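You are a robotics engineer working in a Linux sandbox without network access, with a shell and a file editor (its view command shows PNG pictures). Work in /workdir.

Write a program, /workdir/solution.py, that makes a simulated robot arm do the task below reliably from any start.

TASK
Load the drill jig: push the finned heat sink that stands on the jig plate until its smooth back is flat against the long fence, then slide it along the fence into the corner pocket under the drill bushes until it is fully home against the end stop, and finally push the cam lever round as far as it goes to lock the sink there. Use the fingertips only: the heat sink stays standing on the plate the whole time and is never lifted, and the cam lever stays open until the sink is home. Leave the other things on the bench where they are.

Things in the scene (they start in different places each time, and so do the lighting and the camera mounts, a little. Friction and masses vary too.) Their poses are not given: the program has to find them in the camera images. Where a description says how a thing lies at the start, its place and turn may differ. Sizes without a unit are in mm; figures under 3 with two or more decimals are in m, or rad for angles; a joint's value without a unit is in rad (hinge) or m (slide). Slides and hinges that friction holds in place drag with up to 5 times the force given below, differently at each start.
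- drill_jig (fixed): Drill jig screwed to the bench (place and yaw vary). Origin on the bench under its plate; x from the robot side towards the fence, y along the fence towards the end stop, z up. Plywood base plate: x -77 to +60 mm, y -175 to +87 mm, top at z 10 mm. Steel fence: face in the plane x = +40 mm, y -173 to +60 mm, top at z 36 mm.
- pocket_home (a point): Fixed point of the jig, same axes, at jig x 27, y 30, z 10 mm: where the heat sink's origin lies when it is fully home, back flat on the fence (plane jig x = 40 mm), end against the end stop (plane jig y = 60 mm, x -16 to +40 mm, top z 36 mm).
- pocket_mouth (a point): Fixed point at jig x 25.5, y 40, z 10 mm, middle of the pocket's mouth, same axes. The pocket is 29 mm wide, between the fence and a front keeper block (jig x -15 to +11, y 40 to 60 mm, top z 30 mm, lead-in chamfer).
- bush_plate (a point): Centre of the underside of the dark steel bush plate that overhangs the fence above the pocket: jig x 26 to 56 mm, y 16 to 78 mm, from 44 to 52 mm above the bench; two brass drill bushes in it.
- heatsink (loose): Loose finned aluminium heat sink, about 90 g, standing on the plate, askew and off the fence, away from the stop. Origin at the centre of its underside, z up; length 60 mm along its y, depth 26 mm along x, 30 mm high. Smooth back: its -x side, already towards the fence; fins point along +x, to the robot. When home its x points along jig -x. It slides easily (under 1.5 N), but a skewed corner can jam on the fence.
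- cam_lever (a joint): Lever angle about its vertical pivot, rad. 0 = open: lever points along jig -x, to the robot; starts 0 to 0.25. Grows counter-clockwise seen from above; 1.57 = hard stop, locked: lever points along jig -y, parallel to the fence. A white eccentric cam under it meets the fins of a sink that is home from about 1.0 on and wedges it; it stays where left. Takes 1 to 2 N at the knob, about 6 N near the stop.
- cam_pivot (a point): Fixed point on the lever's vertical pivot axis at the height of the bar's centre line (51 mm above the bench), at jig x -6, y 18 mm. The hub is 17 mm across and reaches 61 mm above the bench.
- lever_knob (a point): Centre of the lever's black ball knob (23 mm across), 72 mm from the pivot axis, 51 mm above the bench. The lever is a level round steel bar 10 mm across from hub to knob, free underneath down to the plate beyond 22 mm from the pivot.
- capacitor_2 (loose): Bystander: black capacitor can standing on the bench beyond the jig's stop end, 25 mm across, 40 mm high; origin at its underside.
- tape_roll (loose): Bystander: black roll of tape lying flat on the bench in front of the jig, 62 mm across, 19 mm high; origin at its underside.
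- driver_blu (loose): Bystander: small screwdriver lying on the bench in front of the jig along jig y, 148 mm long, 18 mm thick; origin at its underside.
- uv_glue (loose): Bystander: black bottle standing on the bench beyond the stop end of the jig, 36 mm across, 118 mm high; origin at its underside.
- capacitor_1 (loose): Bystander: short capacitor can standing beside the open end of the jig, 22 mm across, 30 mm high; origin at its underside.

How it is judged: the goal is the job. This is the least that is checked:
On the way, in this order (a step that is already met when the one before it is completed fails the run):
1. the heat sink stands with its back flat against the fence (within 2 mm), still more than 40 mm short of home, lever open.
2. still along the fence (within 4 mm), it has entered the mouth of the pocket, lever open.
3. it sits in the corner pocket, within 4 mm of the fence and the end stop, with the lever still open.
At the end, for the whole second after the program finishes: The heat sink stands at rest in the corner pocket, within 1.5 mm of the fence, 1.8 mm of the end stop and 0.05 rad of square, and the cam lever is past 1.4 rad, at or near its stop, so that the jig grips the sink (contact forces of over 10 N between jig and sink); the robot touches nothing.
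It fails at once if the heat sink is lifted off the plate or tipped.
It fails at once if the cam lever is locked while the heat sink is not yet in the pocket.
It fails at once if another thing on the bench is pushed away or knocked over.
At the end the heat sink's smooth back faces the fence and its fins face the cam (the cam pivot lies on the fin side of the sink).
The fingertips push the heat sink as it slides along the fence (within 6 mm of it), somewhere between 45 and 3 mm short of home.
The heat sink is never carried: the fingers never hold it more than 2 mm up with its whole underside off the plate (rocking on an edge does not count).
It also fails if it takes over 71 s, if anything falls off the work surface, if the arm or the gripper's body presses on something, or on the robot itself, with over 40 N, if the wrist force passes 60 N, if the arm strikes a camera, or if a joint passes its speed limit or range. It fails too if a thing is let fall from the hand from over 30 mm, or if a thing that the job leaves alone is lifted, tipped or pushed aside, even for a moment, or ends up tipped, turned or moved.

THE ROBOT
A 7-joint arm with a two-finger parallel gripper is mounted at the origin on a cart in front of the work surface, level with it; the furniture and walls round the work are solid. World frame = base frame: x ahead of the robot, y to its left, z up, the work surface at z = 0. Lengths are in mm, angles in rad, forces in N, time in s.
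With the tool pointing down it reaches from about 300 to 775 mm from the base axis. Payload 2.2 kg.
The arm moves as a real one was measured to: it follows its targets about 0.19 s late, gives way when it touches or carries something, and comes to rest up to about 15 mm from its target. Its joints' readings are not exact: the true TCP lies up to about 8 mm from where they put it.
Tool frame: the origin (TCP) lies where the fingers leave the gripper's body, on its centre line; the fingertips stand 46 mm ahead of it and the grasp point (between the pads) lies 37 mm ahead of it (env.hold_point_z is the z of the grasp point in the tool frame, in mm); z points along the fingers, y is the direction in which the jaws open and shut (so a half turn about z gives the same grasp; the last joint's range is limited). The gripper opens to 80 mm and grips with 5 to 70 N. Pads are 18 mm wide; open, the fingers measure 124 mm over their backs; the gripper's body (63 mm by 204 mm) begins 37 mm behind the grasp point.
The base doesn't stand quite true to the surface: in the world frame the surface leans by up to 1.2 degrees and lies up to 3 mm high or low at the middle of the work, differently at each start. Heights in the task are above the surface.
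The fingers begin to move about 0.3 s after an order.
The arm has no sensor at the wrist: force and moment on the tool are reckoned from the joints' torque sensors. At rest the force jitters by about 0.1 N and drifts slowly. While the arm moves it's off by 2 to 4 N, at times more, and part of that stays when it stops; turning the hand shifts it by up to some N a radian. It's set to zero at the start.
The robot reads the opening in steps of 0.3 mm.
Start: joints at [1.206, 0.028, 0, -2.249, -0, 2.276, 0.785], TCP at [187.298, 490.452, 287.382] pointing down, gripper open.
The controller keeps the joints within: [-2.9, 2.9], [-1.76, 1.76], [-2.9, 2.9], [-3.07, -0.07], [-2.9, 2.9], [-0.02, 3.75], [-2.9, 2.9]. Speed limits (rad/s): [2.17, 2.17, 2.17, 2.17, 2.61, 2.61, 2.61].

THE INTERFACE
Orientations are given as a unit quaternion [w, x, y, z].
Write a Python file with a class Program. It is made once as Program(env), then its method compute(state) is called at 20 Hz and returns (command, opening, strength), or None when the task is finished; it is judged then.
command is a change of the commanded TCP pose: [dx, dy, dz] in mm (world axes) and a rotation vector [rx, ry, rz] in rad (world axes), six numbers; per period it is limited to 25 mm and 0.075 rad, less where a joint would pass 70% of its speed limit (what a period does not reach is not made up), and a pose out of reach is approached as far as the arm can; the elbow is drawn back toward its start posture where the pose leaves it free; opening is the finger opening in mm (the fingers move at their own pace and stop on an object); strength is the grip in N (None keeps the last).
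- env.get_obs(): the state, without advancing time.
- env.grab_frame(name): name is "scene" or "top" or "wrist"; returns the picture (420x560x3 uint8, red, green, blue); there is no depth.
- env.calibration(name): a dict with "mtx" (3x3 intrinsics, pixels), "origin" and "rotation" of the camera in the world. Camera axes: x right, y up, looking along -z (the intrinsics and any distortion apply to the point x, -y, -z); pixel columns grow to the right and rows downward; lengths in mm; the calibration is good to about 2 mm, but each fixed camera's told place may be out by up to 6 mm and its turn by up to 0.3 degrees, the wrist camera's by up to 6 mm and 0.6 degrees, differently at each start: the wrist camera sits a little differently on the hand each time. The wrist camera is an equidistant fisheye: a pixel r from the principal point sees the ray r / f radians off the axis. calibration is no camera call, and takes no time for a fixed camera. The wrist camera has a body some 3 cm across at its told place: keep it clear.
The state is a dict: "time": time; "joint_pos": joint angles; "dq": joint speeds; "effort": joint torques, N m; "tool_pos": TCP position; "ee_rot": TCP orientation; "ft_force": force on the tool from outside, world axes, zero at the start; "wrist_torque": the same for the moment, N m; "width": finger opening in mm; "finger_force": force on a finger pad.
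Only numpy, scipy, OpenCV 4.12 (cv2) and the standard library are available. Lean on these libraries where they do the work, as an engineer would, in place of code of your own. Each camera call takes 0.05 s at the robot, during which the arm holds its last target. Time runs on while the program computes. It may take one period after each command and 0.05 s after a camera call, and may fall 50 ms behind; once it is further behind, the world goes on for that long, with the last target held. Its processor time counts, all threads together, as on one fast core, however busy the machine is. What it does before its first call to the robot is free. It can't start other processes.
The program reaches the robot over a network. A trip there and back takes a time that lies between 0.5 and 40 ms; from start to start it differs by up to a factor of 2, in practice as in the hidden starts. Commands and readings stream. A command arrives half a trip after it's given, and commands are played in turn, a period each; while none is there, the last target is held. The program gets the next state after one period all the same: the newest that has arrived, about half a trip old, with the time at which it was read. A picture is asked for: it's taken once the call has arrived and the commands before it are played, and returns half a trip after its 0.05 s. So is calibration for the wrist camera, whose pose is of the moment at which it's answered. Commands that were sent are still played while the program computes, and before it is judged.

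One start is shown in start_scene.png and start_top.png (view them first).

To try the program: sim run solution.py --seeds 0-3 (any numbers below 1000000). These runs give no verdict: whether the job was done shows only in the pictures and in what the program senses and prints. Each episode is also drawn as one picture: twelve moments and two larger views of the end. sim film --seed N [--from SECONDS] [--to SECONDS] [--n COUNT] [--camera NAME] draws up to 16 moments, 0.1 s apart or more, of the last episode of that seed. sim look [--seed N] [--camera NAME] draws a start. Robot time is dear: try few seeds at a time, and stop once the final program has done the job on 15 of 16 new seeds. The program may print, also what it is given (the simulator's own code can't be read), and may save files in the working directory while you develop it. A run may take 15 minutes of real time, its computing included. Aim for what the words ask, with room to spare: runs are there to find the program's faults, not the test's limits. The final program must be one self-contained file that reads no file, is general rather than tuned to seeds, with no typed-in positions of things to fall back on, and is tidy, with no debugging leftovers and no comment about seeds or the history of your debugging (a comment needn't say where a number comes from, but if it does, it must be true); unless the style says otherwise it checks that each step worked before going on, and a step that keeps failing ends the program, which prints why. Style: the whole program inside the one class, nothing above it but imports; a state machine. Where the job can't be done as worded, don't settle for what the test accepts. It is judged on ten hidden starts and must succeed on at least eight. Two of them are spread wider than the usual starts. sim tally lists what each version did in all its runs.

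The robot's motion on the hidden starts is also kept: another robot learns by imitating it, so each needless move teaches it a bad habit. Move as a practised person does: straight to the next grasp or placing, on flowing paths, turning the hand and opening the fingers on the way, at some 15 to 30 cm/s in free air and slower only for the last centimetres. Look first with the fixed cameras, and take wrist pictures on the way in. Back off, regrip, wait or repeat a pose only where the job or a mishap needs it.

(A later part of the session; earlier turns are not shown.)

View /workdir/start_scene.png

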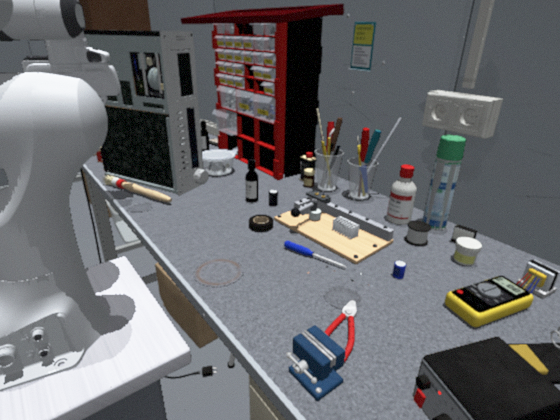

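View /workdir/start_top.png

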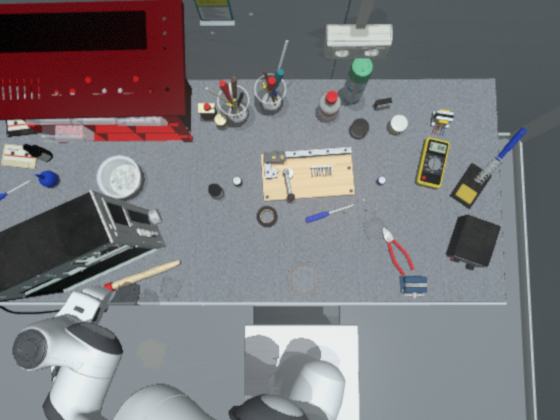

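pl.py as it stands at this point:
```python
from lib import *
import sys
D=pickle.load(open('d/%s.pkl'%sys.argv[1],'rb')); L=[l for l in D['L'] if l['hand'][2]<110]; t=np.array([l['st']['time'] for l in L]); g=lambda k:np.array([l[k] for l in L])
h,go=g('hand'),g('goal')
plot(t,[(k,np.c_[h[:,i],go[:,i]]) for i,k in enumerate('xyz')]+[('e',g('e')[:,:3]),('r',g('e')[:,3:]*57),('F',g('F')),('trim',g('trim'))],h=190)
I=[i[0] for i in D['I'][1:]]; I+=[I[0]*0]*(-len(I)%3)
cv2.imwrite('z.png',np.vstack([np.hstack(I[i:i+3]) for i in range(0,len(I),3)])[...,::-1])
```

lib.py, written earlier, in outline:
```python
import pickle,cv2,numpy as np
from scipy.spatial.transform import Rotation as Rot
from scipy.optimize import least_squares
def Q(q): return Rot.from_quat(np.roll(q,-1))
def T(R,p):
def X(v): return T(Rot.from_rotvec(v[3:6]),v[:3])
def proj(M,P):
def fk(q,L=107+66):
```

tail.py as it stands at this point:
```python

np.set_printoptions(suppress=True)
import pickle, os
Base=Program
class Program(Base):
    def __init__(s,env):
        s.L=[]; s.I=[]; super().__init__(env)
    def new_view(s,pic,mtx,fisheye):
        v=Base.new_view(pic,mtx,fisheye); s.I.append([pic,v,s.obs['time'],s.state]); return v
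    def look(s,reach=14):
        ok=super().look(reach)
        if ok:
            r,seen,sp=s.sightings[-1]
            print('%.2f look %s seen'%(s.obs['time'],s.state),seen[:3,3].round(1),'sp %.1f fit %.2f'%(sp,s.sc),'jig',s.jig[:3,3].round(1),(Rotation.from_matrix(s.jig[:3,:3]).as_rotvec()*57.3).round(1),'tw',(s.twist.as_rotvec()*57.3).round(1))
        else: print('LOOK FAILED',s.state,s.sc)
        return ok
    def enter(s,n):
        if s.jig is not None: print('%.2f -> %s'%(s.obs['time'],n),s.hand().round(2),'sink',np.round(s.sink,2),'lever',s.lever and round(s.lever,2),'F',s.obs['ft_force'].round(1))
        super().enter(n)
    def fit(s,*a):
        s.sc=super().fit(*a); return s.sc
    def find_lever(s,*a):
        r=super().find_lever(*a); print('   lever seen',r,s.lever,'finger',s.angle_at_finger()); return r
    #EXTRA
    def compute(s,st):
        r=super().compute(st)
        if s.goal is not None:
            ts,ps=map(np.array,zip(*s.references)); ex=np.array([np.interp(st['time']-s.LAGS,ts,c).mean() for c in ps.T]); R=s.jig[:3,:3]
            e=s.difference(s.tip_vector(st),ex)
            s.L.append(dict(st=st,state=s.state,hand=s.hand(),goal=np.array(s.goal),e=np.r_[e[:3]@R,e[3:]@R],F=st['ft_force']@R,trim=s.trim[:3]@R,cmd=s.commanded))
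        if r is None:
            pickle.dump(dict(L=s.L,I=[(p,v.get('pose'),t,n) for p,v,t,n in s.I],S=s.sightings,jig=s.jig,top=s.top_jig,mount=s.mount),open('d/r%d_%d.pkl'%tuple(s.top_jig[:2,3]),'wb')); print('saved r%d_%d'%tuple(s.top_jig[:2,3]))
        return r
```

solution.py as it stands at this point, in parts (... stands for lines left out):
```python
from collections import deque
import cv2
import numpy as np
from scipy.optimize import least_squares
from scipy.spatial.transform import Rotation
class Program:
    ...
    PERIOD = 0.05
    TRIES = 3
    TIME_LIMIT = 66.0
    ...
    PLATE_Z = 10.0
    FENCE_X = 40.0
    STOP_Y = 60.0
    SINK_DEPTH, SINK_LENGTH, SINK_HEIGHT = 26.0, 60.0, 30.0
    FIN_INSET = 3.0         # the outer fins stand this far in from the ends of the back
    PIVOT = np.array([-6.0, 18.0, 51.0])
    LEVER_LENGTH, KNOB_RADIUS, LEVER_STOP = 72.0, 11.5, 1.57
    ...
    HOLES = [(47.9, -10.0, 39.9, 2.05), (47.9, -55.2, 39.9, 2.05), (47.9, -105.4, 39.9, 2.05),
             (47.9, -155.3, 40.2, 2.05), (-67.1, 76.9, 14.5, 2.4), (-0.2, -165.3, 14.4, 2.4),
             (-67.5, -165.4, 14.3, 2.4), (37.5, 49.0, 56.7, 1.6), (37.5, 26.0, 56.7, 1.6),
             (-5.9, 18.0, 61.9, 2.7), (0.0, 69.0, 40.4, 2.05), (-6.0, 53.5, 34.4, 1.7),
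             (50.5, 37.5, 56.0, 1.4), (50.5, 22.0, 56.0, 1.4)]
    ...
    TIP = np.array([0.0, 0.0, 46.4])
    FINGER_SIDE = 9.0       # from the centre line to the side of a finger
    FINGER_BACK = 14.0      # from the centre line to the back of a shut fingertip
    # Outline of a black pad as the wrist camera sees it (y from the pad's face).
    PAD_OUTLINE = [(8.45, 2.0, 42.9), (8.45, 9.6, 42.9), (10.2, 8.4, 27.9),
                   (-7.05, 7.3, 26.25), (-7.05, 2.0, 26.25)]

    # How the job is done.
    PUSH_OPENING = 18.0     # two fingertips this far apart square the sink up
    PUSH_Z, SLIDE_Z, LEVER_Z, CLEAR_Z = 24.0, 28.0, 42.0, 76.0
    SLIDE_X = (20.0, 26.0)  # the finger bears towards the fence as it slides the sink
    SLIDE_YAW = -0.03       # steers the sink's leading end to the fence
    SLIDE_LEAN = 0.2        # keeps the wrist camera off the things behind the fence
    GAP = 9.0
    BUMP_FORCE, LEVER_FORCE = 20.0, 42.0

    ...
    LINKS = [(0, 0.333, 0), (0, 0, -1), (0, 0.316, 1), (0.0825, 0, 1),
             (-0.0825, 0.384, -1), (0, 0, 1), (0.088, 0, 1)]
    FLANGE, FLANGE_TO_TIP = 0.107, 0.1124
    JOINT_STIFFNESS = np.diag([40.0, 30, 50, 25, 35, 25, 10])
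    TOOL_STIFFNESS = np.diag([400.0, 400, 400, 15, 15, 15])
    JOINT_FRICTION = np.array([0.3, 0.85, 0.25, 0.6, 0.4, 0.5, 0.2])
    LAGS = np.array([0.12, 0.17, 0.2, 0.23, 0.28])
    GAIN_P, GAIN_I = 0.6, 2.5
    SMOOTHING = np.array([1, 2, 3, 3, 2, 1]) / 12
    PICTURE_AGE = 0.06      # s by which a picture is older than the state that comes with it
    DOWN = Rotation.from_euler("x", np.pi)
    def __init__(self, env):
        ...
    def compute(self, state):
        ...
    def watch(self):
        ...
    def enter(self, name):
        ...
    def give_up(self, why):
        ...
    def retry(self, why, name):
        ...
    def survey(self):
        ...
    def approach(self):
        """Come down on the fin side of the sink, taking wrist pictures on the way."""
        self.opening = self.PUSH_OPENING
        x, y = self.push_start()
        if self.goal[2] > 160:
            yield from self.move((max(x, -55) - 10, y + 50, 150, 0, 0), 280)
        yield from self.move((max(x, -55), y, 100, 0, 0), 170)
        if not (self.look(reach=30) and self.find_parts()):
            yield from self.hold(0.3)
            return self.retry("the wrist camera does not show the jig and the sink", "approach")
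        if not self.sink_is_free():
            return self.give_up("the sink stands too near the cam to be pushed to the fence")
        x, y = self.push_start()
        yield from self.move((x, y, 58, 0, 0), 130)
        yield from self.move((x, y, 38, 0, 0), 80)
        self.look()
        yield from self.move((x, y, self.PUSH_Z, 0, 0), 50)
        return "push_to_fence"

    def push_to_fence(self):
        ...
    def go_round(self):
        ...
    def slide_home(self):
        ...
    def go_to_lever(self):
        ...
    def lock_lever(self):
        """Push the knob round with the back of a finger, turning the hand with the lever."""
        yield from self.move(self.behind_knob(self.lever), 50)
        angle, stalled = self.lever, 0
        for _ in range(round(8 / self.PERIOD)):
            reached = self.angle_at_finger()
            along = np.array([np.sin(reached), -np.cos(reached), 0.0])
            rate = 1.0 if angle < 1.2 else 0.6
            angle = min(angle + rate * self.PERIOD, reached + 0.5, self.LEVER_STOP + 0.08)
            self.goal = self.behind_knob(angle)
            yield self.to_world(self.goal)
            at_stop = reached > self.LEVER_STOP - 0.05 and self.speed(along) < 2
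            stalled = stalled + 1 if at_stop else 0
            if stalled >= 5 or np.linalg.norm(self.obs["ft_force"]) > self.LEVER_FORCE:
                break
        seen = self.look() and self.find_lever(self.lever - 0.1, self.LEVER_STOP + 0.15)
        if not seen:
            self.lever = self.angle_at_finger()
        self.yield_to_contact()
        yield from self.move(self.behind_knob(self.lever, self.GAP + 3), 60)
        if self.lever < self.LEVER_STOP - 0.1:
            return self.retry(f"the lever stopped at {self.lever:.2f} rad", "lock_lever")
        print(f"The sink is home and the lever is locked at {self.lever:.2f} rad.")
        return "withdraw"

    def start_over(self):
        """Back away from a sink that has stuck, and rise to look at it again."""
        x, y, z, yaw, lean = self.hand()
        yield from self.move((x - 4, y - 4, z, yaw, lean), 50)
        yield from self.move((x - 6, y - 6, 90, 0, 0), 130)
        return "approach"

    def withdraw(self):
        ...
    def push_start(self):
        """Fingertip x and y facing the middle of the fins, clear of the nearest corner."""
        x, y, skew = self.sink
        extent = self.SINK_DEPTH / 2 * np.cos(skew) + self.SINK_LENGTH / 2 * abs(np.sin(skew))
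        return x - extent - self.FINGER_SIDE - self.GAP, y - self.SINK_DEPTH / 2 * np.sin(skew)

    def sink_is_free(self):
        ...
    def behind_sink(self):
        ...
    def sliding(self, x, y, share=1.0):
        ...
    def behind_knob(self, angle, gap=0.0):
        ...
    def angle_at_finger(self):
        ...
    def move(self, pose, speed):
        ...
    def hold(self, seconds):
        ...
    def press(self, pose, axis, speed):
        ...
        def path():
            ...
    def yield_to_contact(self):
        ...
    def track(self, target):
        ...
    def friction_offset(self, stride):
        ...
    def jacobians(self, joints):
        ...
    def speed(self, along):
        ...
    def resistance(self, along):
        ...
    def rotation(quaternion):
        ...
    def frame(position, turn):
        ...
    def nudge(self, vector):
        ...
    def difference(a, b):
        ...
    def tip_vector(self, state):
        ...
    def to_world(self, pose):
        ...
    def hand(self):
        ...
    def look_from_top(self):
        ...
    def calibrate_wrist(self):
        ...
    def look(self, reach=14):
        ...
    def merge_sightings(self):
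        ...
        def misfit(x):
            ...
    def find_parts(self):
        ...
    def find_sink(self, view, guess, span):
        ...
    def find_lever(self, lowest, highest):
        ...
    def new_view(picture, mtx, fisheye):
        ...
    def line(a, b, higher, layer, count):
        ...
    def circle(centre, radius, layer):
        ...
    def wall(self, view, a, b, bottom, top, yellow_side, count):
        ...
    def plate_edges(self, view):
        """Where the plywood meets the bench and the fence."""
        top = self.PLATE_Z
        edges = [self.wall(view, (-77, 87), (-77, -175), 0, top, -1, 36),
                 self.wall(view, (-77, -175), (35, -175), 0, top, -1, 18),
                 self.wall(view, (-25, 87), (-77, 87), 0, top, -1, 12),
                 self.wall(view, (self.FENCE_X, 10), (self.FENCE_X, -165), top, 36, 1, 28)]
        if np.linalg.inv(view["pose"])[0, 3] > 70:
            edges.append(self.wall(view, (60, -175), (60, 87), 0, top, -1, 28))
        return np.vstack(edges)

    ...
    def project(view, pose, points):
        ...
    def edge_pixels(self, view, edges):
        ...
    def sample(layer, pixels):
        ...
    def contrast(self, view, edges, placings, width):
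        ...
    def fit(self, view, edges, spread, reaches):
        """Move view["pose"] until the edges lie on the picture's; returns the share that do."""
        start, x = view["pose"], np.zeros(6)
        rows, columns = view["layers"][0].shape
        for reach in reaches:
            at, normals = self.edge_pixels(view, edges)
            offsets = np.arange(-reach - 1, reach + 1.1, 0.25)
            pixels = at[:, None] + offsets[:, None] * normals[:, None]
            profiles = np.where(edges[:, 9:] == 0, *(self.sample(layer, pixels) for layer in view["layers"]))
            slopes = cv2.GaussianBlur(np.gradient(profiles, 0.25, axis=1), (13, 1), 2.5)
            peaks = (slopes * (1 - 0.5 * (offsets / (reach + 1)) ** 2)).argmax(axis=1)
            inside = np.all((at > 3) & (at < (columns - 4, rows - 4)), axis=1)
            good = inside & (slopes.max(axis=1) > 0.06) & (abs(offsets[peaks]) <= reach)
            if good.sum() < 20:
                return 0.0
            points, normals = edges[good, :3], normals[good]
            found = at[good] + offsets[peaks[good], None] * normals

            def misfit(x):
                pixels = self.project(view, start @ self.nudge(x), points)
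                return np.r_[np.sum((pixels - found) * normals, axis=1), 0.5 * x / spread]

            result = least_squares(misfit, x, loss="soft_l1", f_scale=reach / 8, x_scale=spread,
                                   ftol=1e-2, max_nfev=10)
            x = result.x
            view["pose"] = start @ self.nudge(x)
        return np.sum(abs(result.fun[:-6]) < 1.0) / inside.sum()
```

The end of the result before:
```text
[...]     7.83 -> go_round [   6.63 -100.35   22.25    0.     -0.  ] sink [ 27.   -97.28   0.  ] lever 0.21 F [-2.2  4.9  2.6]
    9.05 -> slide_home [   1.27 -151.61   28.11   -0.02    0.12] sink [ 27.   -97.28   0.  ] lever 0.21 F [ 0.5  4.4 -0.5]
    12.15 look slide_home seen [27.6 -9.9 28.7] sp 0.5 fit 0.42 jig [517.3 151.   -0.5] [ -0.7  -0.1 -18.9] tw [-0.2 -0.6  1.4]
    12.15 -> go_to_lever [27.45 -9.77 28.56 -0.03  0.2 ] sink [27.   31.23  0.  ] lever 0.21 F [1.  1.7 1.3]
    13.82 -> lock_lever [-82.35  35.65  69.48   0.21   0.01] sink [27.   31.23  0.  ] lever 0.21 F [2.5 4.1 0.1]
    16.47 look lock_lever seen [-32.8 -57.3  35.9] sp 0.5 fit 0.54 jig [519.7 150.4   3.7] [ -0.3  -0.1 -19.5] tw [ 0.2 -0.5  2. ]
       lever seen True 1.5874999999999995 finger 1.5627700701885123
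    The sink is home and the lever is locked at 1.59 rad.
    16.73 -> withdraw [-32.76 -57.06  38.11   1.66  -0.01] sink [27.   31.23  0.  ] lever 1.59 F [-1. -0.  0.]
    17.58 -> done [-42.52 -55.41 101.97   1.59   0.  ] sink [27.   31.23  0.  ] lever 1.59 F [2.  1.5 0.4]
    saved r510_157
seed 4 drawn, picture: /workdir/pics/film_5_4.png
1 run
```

```bash
cd /workdir; python3 pl.py r510_157; cat > ov.py <<'E'
from lib import *
import sys
from solution import Program as P
p=P.__new__(P)
D=pickle.load(open('d/%s.pkl'%sys.argv[1],'rb')); out=[]
for im,M,t,n in D['I'][1:]:
    im=im.copy(); v=dict(pose=M)
    if n!='survey':
        E=np.vstack([p.plate_edges(v)]+[p.circle(h[:3],h[3],1) for h in p.HOLES])
        for q in proj(M,E[:,:3]): cv2.circle(im,tuple(np.int32(q*16)),16,(255,0,0),-1,cv2.LINE_AA,4)
    out.append(im)
out+=[out[0]*0]*(-len(out)%3)
cv2.imwrite('z.png',np.vstack([np.hstack(out[i:i+3]) for i in range(0,len(out),3)])[...,::-1])
E
python3 ov.py r510_157
```

View /workdir/m.png

View /workdir/z.png

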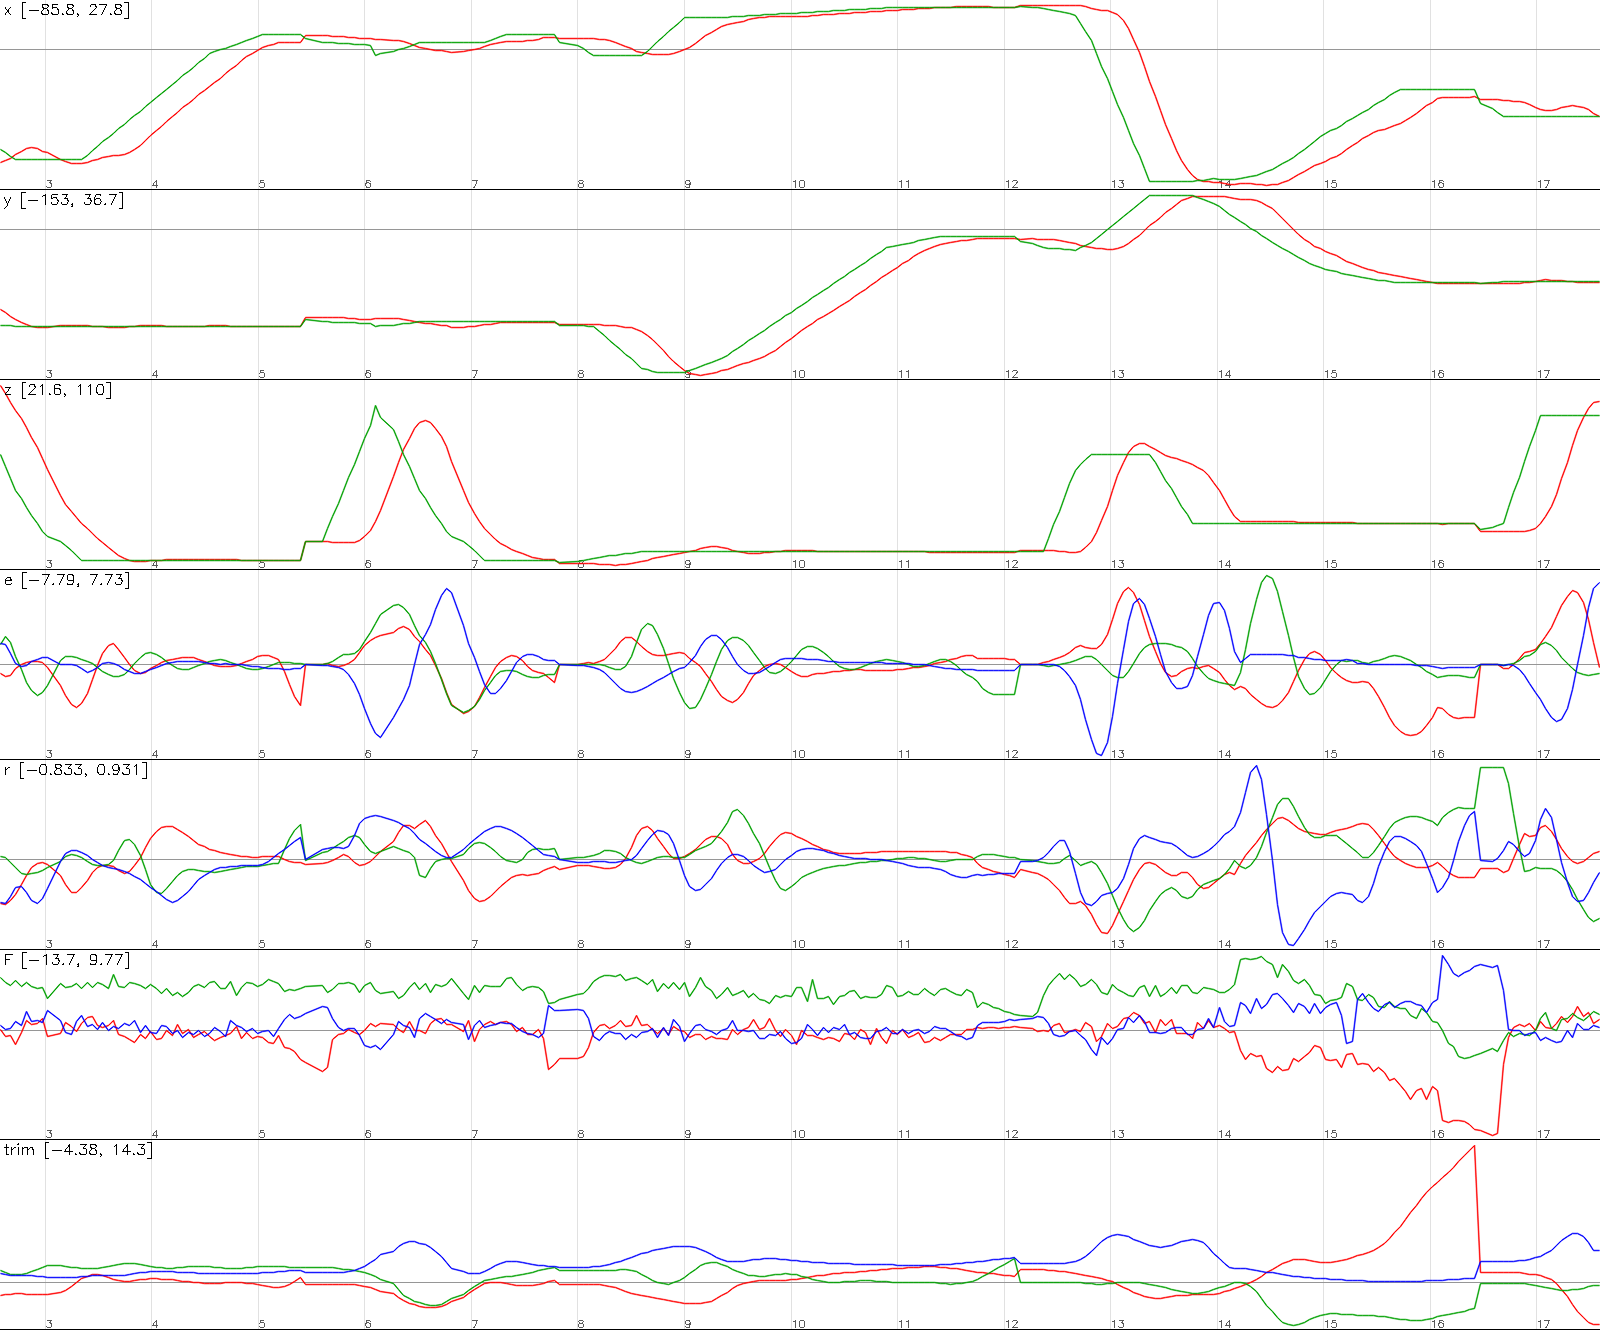

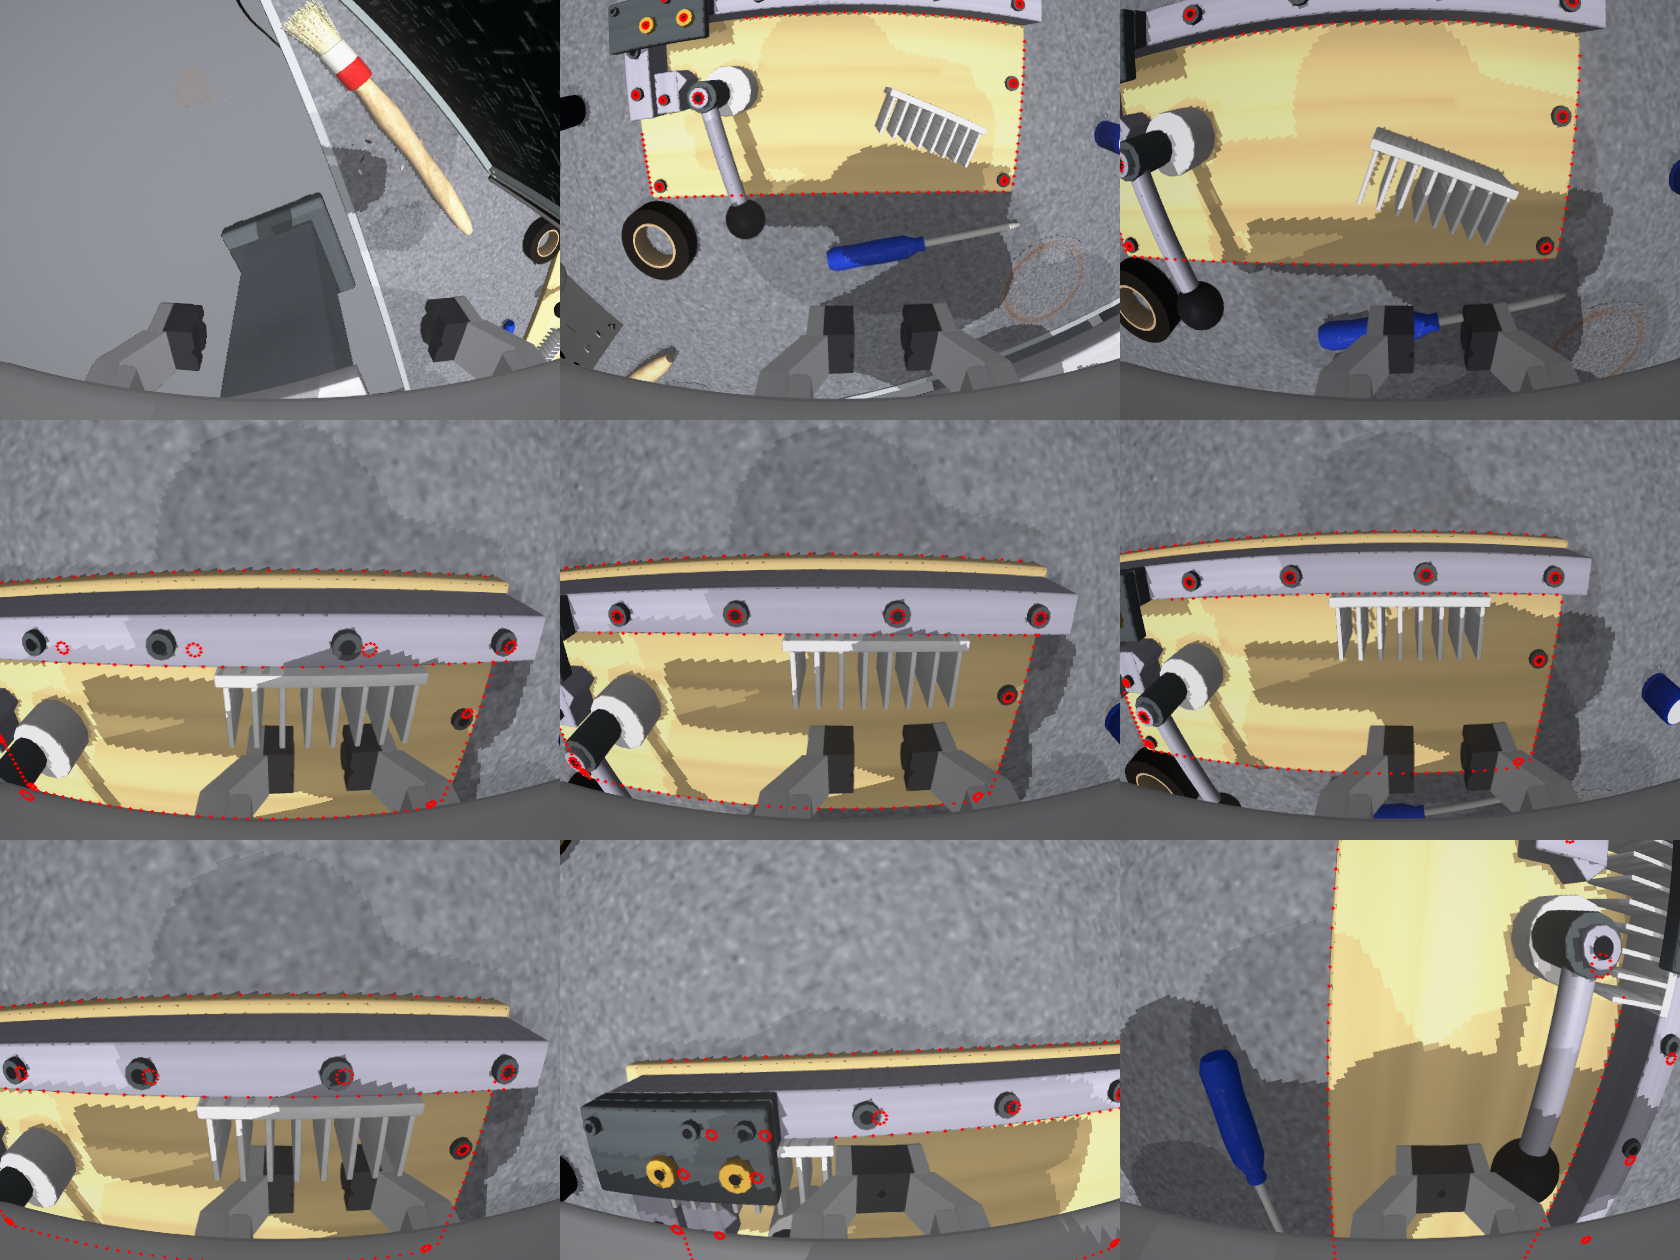

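```bash
cd /workdir; sed -n '1,/^rep(/p' ed.py | sed '$d' > edlib.py; cat > ed2.py <<'E'
exec(open('edlib.py').read())
method('look','''
    def look(self):
        """Take a wrist picture and correct the jig frame with it."""
        view = self.new_view(self.env.grab_frame("wrist"), self.wrist_mtx, fisheye=True)
        state = self.env.get_obs()
        drift = self.jacobians(state["joint_pos"])[1] @ state["dq"] * self.PICTURE_AGE
        turn = Rotation.from_rotvec(-drift[3:]) * self.rotation(state["ee_rot"])
        read = self.frame(self.tip_vector(state)[:3] - drift[:3], turn)
        camera_on_tip = self.frame(-self.TIP, Rotation.identity()) @ self.mount
        view["pose"] = np.linalg.inv(read @ self.frame(0, self.twist) @ camera_on_tip) @ self.jig
        if not self.register(view, rough=not self.sightings):
            return False
        self.view = view
        seen = np.linalg.inv(camera_on_tip @ view["pose"])
        self.sightings.append((read, seen, 0.5 + 0.15 * np.linalg.norm(drift[:3])))
        self.merge_sightings()
        return True

    def register(self, view, rough):
        """Line the jig's outline and screw holes up with a wrist picture."""
        if rough:
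            self.fit(view, self.unhidden(view, self.plate_edges(view)),
                     [12, 12, 5, 0.005, 0.005, 0.03], (36, 18, 8, 4))
        plate = self.unhidden(view, self.plate_edges(view))
        holes = self.unhidden(view, np.vstack([self.circle(h[:3], h[3], 1) for h in self.HOLES]))
        if len(plate) < 10 or len(holes) < 15:
            return False
        shifts = np.mgrid[-4.8:5:1.2, -4.8:5:1.2, -6:7:2].reshape(3, -1).T
        width = 500 / np.linalg.norm(view["pose"][:3] @ [*holes[:, :3].mean(axis=0), 1])
        scores = sum(self.contrast(view, edges, edges[:, :3] + shifts[:, None], width)
                     for edges in (plate[::2], holes))
        view["pose"] = view["pose"] @ self.frame(shifts[scores.argmax()], Rotation.identity())
        return self.fit(view, np.vstack([plate, holes]), [3, 3, 3, 0.01, 0.01, 0.01], (5, 3, 2)) > 0.4

    def unhidden(self, view, edges):
        """The edge samples that are in the wrist picture and not behind the hand."""
        u, v = self.project(view, view["pose"], edges[:, :3]).T
        tip_u, tip_v = self.project(view, np.linalg.inv(self.mount), self.TIP)
        covered = (v > tip_v + 40) | ((v > tip_v - 25) & (abs(u - tip_u) < 120))
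        return edges[~covered & (u > 5) & (u < view["layers"][0].shape[1] - 6) & (v > 5)]
''')
rep("self.look(reach=30)","self.look()")
rep("(max(x, -55) - 10, y + 50,","(x - 12, y + 50,")
rep("(max(x, -55), y, 100","(x, y, 100")
rep("        return np.sum(abs(result.fun[:-6]) < 1.0) / inside.sum()","""        good[good] = abs(result.fun[:-6]) < 1.0
        return min(good[edges[:, 9] == layer].mean() for layer in set(edges[:, 9]))""")
rep("""edges lie on the picture's; returns the share that do.\"\"\"""","""edges lie on the picture's; returns the share that do,
        in the picture layer where it is least.\"\"\"""")
rep("""        return x - extent - self.FINGER_SIDE - self.GAP, y""","""        nearest = min(x, self.FENCE_X - extent) - extent
        return nearest - self.FINGER_SIDE - self.GAP, y""")
rep("""(x - 6, y - 6, 90, 0, 0), 130)
""","""(x - 15, y - 4, 100, 0, 0), 130)
        yield from self.hold(0.3)
""")
rep("24.0, 28.0, 42.0, 76.0","24.0, 28.0, 44.0, 76.0")
open('solution.py','w').write(s)
E
python3 ed2.py; sed -i 's/def look(s,reach=14)/def look(s)/; s/super().look(reach)/super().look()/' tail.py
cat > tv2.py <<'E'
from lib import *
import time,sys
from solution import Program
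class P(Program):
    def fit(s,*a): s.sc=super().fit(*a); return s.sc
p=P.__new__(P); rng=np.random.default_rng(0)
def trial(im,M,rough,lab):
    res=[]
    for k in range(12):
        v=p.new_view(im,K,True); a=(18,18,10,.02,.02,.05) if rough else (3.5,3.5,3.5,.012,.012,.012)
        tip=(inv(M)@inv(p.mount)@[0,0,46.4,1])[:3]; S=T(Rot.identity(),tip)
        v['pose']=M@S@X(rng.uniform(-1,1,6)*a)@inv(S); t=time.process_time(); p.sc=0; ok=p.register(v,rough); t=time.process_time()-t
        res.append(np.r_[(inv(v['pose'])@inv(p.mount)@[0,0,46.4,1])[:3],p.sc,ok])
    res=np.array(res); m=np.median(res,0); print(lab,m,'maxdev',abs(res-m)[:,:3].max(1).round(1),'minfit %.2f ok %d %.0fms'%(res[:,3].min(),res[:,4].sum(),t*1000))
for f in sys.argv[1:]:
    D=pickle.load(open('d/%s.pkl'%f,'rb')); p.mount=D['mount']; ct=T(Rot.identity(),-p.TIP)@p.mount
    for i,(im,M,t,n) in enumerate(D['I'][2:11]):
        if f=='r510_157':
            M=inv(D['S'][i][0]@T(Rot.from_rotvec(np.array([.1,-.2,1.3])/57.3),[0,0,0])@ct)@T(Rot.from_rotvec(np.array([-.3,-.2,-19])/57.3),[522.2,154.5,6.1])
        trial(im,M,i==0,f+' '+n)
E
OMP_NUM_THREADS=1 python3 tv2.py r510_157 r569_118
```

```text
r510_157 approach [-79.42 -64.7  133.74   0.9    1.  ] maxdev [0. 0. 0. 0. 0. 0. 0. 0. 0. 0. 0. 0.] minfit 0.89 ok 12 31ms
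r510_157 approach [ -65.46 -103.05   67.6     0.96    1.  ] maxdev [0.  0.1 0.  0.  0.  0.  0.  0.1 0.  0.  0.  0.1] minfit 0.88 ok 12 15ms
r510_157 push_to_fence [   5.23 -100.8    24.04    0.8     1.  ] maxdev [0. 0. 0. 0. 0. 0. 0. 0. 0. 0. 0. 0.] minfit 0.76 ok 12 19ms
r510_157 approach [   2.48 -101.14   41.06    0.7     1.  ] maxdev [0.2 0.4 0.5 0.4 0.2 0.  0.2 0.2 4.  0.5 0.1 0. ] minfit 0.40 ok 11 18ms
r510_157 approach [  -4.89 -109.05   64.76    0.85    1.  ] maxdev [0. 0. 0. 0. 0. 0. 0. 0. 0. 0. 0. 0.] minfit 0.84 ok 12 14ms
r510_157 push_to_fence [   5.15 -104.4    17.32    0.76    1.  ] maxdev [0.1 0.  0.  0.  0.  0.2 0.1 0.  0.1 0.2 0.  0.1] minfit 0.72 ok 12 12ms
r510_157 slide_home [ 25.7  -14.65  22.35   0.95   1.  ] maxdev [0. 0. 0. 0. 0. 0. 0. 0. 0. 0. 0. 0.] minfit 0.85 ok 12 14ms
r510_157 lock_lever [-32.88 -61.41  36.08   0.85   1.  ] maxdev [0.  0.1 0.  0.1 0.1 0.1 0.1 0.  0.1 0.1 0.1 0.1] minfit 0.83 ok 12 19ms
r569_118 approach [-62.89 -83.44 138.24   0.81   1.  ] maxdev [0.  0.  0.1 0.  0.  0.  0.  0.1 0.1 0.  0.  0.1] minfit 0.80 ok 12 35ms
r569_118 approach [ -52.18 -132.77   63.37    0.95    1.  ] maxdev [1.4 0.  0.  0.  0.  0.  0.  0.  0.  0.  1.4 0. ] minfit 0.65 ok 12 15ms
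r569_118 push_to_fence [ -50.46 -128.8    20.44    0.98    1.  ] maxdev [0.  0.  0.  0.  0.  0.  0.  0.  0.  0.  0.  1.2] minfit 0.46 ok 12 15ms
r569_118 push_to_fence [ -53.52 -127.97    8.09    0.81    1.  ] maxdev [0.1 0.1 1.8 0.  0.  0.1 4.3 0.  0.  2.8 3.2 1.8] minfit 0.00 ok 7 19ms
r569_118 push_to_fence [   5.34 -126.92   22.35    0.69    1.  ] maxdev [0.  0.  0.  0.  0.  0.  0.  0.  0.1 0.  0.1 0. ] minfit 0.68 ok 12 11ms
r569_118 slide_home [ 24.71 -12.46  26.75   0.98   1.  ] maxdev [0. 0. 0. 0. 0. 0. 0. 0. 0. 0. 0. 0.] minfit 0.93 ok 12 17ms
r569_118 approach [20.69 -9.06 91.62  0.78  1.  ] maxdev [0. 0. 0. 0. 0. 0. 0. 0. 0. 0. 0. 0.] minfit 0.77 ok 12 15ms
r569_118 approach [ 1.31 23.33 67.01  0.93  1.  ] maxdev [0.  0.  0.  0.  0.  0.  0.  0.  0.  0.1 0.  0. ] minfit 0.90 ok 12 14ms
r569_118 push_to_fence [ 9.57 16.57 36.87  0.79  1.  ] maxdev [0.  0.  0.1 0.1 0.  0.1 0.  0.1 0.1 0.  0.  0. ] minfit 0.72 ok 12 14ms
```

```bash
cd /workdir; cat > tv3.py <<'E'
exec(open('tv2.py').read().split('for f in sys')[0])
for f in ['r510_157','r569_118']:
    D=pickle.load(open('d/%s.pkl'%f,'rb')); p.mount=D['mount']; ct=T(Rot.identity(),-p.TIP)@p.mount
    for i,(im,M,t,n) in enumerate(D['I'][2:11]):
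        if f=='r510_157': M=inv(D['S'][i][0]@T(Rot.from_rotvec(np.array([.1,-.2,1.3])/57.3),[0,0,0])@ct)@T(Rot.from_rotvec(np.array([-.3,-.2,-19])/57.3),[522.2,154.5,6.1])
        v=p.new_view(im,K,True); v['pose']=M; p.register(v,False); tip=lambda:(inv(v['pose'])@inv(p.mount)@[0,0,46.4,1])[:3]; a=tip()
        E=p.plate_edges(v); H=p.unhidden(v,np.vstack([p.circle(h[:3],h[3],1) for h in p.HOLES]))
        p.fit(v,np.vstack([p.unhidden(v,E[:94]),H]),[3,3,3,.01,.01,.01],(4,2,2)); o=[]
        for e in (E[:36],E[36:54],E[54:66],E[66:94],E[94:]):
            e=p.unhidden(v,e) if len(e) else e
            if len(e)<3: o.append(np.nan); continue
            s=np.arange(-3,3,.1); c=p.contrast(v,e,e[:,:3]+s[:,None,None]*e[:,6:9],.7); o.append(s[c.argmax()])
        print(f,n,a,tip()-a,np.array(o))
E
python3 tv3.py
```

```text
r510_157 approach [-79.43 -64.7  133.72] [-0.    0.03  0.02] [-0.1  0.1  0.1 -0.2  nan]
r510_157 approach [ -65.44 -103.02   67.6 ] [ 0.01 -0.02  0.01] [0.  0.1 nan 0.  nan]
r510_157 push_to_fence [   5.23 -100.81   24.03] [-0.45  0.1   0.57] [nan 0.1 nan 0.  0.9]
r510_157 approach [   2.6  -101.21   41.48] [-0.18  0.07  0.05] [ nan  0.1 -3.  -0.1  0.7]
r510_157 approach [  -4.9  -109.04   64.76] [-0.02  0.07 -0.06] [-0.1  0.   0.1  0.   0.5]
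r510_157 push_to_fence [   5.15 -104.38   17.38] [-0.59  0.09  0.63] [nan 0.  nan 0.  0.9]
r510_157 slide_home [ 25.69 -14.64  22.33] [-0.44 -0.02  0.37] [nan nan nan 0.  0.9]
r510_157 lock_lever [-32.83 -61.41  36.05] [-0.05 -0.01  0.04] [ 0.   nan  nan -0.1  nan]
r569_118 approach [-62.89 -83.41 138.25] [ 0.03 -0.02 -0.  ] [ 0.1 -0.1 -0.2  0.   nan]
r569_118 approach [ -52.18 -132.78   63.35] [0.01 0.01 0.01] [ 0.  0. nan  0. nan]
r569_118 push_to_fence [ -50.47 -128.8    20.43] [ 0.01 -0.    0.  ] [0.  0.1 nan 0.  nan]
r569_118 push_to_fence [ -53.66 -126.18    9.17] [-0.    0.03  0.04] [0.  0.2 nan 0.  nan]
r569_118 push_to_fence [   5.35 -126.93   22.37] [-0.57  0.09  1.17] [nan 0.1 nan 0.  1.1]
r569_118 slide_home [ 24.72 -12.46  26.76] [-0.42 -0.03  0.4 ] [nan nan nan  0.  1.]
r569_118 approach [20.68 -9.05 91.62] [-0.08  0.04 -0.28] [ 0.   0.1  0.2 -0.1  0.8]
r569_118 approach [ 1.31 23.32 67.  ] [-0.21 -0.11 -0.42] [-0.1  nan  0.  -0.1  0.8]
r569_118 push_to_fence [ 9.58 16.57 36.81] [-0.48 -0.19  0.17] [nan nan -3.  0.  1.]
```

```bash
cd /workdir; sed -i 's/(60, -175), (60, 87)/(59.1, -175), (59.1, 87)/' solution.py; cat solution.py tail.py > dev.py; sim run dev.py --seeds 7-9
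```

```text
seed 7: ran (17.6 s, 0.17 s of it while the program computed)
  peaks (forces smoothed over 0.04 s; joint_speed as a share of its limit): {'wrist_N': 16.21, 'joint_speed': 0.43}
  printed:
    0.35 -> approach [-490.22  326.78  237.99    1.42   -0.01] sink [ -19.6  -102.      0.47] lever None F [-0.   0.3  0.1]
    2.80 look approach seen [-76.8 -66.7 136.5] sp 2.4 fit 0.96 jig [598.7  63.7   7.8] [  0.3  -0.7 -12. ] tw [-0.2 -0.3  1. ]
       lever seen True 0.19499999999999965 finger 1.0989981405310276
    3.41 look approach seen [ -64.7 -106.6   71.7] sp 1.5 fit 0.98 jig [598.   62.1   6.1] [  0.3  -0.7 -12. ] tw [-0.2 -0.3  1. ]
    3.77 -> push_to_fence [ -61.05 -103.52   39.19    0.     -0.  ] sink [ -21.   -101.      0.42] lever 0.19 F [-0.2 -4.2 -0.7]
    5.62 look push_to_fence seen [   4.6 -105.8   25.2] sp 0.5 fit 0.80 jig [597.8  61.4   4.5] [  0.2  -0.6 -12.1] tw [-0.2 -0.5  1.1]
    5.62 -> go_round [   4.62 -105.79   25.1    -0.     -0.01] sink [  26.62 -106.36    0.  ] lever 0.19 F [-5.  -1.7  0.8]
    6.89 -> slide_home [   0.67 -160.71   29.04   -0.03    0.13] sink [  26.62 -106.36    0.  ] lever 0.19 F [-0.6 -2.8  0.4]
    9.84 look slide_home seen [ 25.9 -13.9  26. ] sp 0.5 fit 1.00 jig [598.4  62.8   6.2] [  0.4  -0.8 -11.9] tw [-0.1 -0.4  1.1]
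    Trying again after slide_home: the sink stopped 2.8 mm short of home.
    10.25 -> slide_home [ 26.8  -16.76  26.03  -0.04   0.2 ] sink [26.62 27.18  0.  ] lever 0.19 F [-1.9 -2.  -0.3]
    11.00 look slide_home seen [ 18.6 -12.9  26.8] sp 0.5 fit 0.98 jig [598.5  62.9   6.2] [  0.4  -0.8 -11.9] tw [-0.1 -0.4  1.1]
    11.00 -> go_to_lever [ 18.68 -12.71  26.86  -0.03   0.2 ] sink [26.62 28.29  0.  ] lever 0.19 F [-3.9 -6.8  3.5]
    12.62 -> lock_lever [-80.01  37.67  70.57   0.18   0.  ] sink [26.62 28.29  0.  ] lever 0.19 F [ 1.1 -0.9  1.3]
    15.22 look lock_lever seen [-31.4 -59.9  43.2] sp 0.5 fit 0.90 jig [598.9  62.5   6.1] [  0.4  -1.4 -11.9] tw [0.  0.1 1.1]
       lever seen True 1.5799999999999994 finger 1.5733384498185756
    The sink is home and the lever is locked at 1.58 rad.
    15.48 -> withdraw [-31.98 -60.15  42.72   1.66   0.  ] sink [26.62 28.29  0.  ] lever 1.58 F [-5.1  0.1  3.8]
    16.28 -> done [-41.84 -55.19 104.29   1.57  -0.  ] sink [26.62 28.29  0.  ] lever 1.58 F [0.3 0.4 0.5]
    saved r596_66
seed 8: ran (18.37 s, 0.27 s of it while the program computed)
  peaks (forces smoothed over 0.04 s; joint_speed as a share of its limit): {'wrist_N': 15.82, 'joint_speed': 0.43}
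  printed:
    0.40 -> approach [-298.24  461.52  237.98    0.97   -0.01] sink [ -42.8  -132.8    -0.18] lever None F [ 0.2  0.2 -0.1]
    2.90 look approach seen [-98.1 -91.2 139.7] sp 2.2 fit 0.83 jig [590.  108.1   3.3] [-0.5 -0.2 13.7] tw [ 0.3 -0.1  1. ]
       lever seen True 0.014999999999999847 finger 1.0386959618166467
    LOOK FAILED approach 0.35
    3.93 -> push_to_fence [ -79.57 -127.33   37.04    0.     -0.  ] sink [ -44.2  -130.2    -0.18] lever 0.01 F [-1.   5.9  0.6]
    6.08 look push_to_fence seen [   4.8 -128.3   25.7] sp 0.5 fit 0.85 jig [588.9 107.7   1. ] [-0.6 -0.2 13.7] tw [ 0.4 -0.2  1.1]
    6.08 -> go_round [   4.67 -128.28   25.64   -0.     -0.01] sink [  26.67 -127.94    0.  ] lever 0.01 F [-6.6  3.1  1.3]
    7.30 -> slide_home [  -1.07 -183.99   30.13   -0.02    0.13] sink [  26.67 -127.94    0.  ] lever 0.01 F [-3.2  4.5 -2.3]
    10.45 look slide_home seen [ 24.  -13.7  27. ] sp 0.5 fit 0.98 jig [589.9 109.6   2.2] [-0.5 -0.4 13.7] tw [ 0.4 -0.2  1.3]
    Trying again after slide_home: the sink stopped 2.7 mm short of home.
    10.82 -> slide_home [ 23.91 -15.6   27.05  -0.04   0.2 ] sink [26.67 27.31  0.  ] lever 0.01 F [-1.7  4.7 -1.5]
    11.57 look slide_home seen [ 15.8 -12.2  28.3] sp 0.5 fit 0.98 jig [590.  109.8   2.3] [-0.5 -0.4 13.7] tw [ 0.4 -0.2  1.3]
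    11.57 -> go_to_lever [ 15.86 -12.14  28.36  -0.03   0.2 ] sink [26.67 28.86  0.  ] lever 0.01 F [-1.8  0.8 -2.1]
    13.18 -> lock_lever [-75.05  51.04  71.63   0.02   0.  ] sink [26.67 28.86  0.  ] lever 0.01 F [-1.   6.1 -0.2]
    15.98 look lock_lever seen [-31.3 -59.9  42.3] sp 0.5 fit 0.87 jig [590.1 109.3   2.2] [-0.6 -0.7 13.7] tw [0.3 0.1 1.3]
       lever seen True 1.5799999999999996 finger 1.5741696972235824
    The sink is home and the lever is locked at 1.58 rad.
    16.25 -> withdraw [-32.09 -60.28  41.86   1.66   0.01] sink [26.67 28.86  0.  ] lever 1.58 F [ 0.8 -1.7  1.6]
    17.05 -> done [-43.04 -55.39 104.41   1.58  -0.  ] sink [26.67 28.86  0.  ] lever 1.58 F [4.2 0.4 0.2]
    saved r583_109
seed 9: ran (17.22 s, 0.32 s of it while the program computed)
  peaks (forces smoothed over 0.04 s; joint_speed as a share of its limit): {'wrist_N': 14.69, 'joint_speed': 0.42}
  printed:
    0.44 -> approach [-247.9   521.8   237.97    0.99   -0.01] sink [ -19.6  -105.8     0.42] lever None F [-0.1 -0.1  0.2]
    3.04 look approach seen [-74.3 -66.7 140.3] sp 2.2 fit 0.70 jig [543.6  27.5   2.8] [-0.6 -0.3 13. ] tw [ 0.3 -0.1  1. ]
       lever seen True -1.3877787807814457e-16 finger 1.1161274232077734
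    3.72 look approach seen [ -65.3 -115.6   68. ] sp 1.6 fit 0.87 jig [541.8  28.4   2.5] [-0.6 -0.2 13. ] tw [ 0.4 -0.1  1.2]
    4.08 -> push_to_fence [ -63.57 -112.25   38.24    0.     -0.  ] sink [ -22.4  -106.4     0.47] lever -0.0 F [-0.7 -0.4 -1. ]
    5.97 look push_to_fence seen [   4.8 -112.9   25.1] sp 0.5 fit 0.80 jig [541.   28.6   1. ] [-0.7 -0.1 13.1] tw [ 0.4 -0.2  1.2]
    5.97 -> go_round [   4.77 -112.93   25.01   -0.     -0.01] sink [  26.77 -112.35    0.  ] lever -0.0 F [-6.5 -2.4 -1.1]
    7.18 -> slide_home [  -1.37 -167.12   30.21   -0.02    0.13] sink [  26.77 -112.35    0.  ] lever -0.0 F [-1.4 -3.5 -0.7]
    10.33 look slide_home seen [ 23.4 -13.1  27.5] sp 0.5 fit 0.98 jig [541.8  30.3   1.7] [-0.6 -0.3 13.1] tw [ 0.4 -0.2  1.2]
    10.33 -> go_to_lever [ 23.49 -12.94  27.5   -0.03   0.2 ] sink [26.77 28.06  0.  ] lever -0.0 F [-2.4 -6.4 -0.7]
    12.00 -> lock_lever [-74.46  50.06  72.     0.     0.  ] sink [26.77 28.06  0.  ] lever -0.0 F [-1.6 -2.5  0.2]
    14.85 look lock_lever seen [-31.3 -59.   41.5] sp 0.5 fit 0.77 jig [541.6  30.    2. ] [-0.6 -0.3 13. ] tw [ 0.4 -0.2  1.3]
       lever seen True 1.5875 finger 1.5740895204476808
    The sink is home and the lever is locked at 1.59 rad.
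    15.12 -> withdraw [-32.36 -59.03  41.18   1.65   0.  ] sink [26.77 28.06  0.  ] lever 1.59 F [-2.   1.4 -0.4]
    15.92 -> done [-42.48 -54.   103.04   1.58  -0.01] sink [26.77 28.06  0.  ] lever 1.59 F [ 1.   0.9 -1.5]
    saved r542_34
seed 7 drawn, picture: /workdir/pics/film_8_7.png
seed 8 drawn, picture: /workdir/pics/film_8_8.png
seed 9 drawn, picture: /workdir/pics/film_8_9.png
3 run
```

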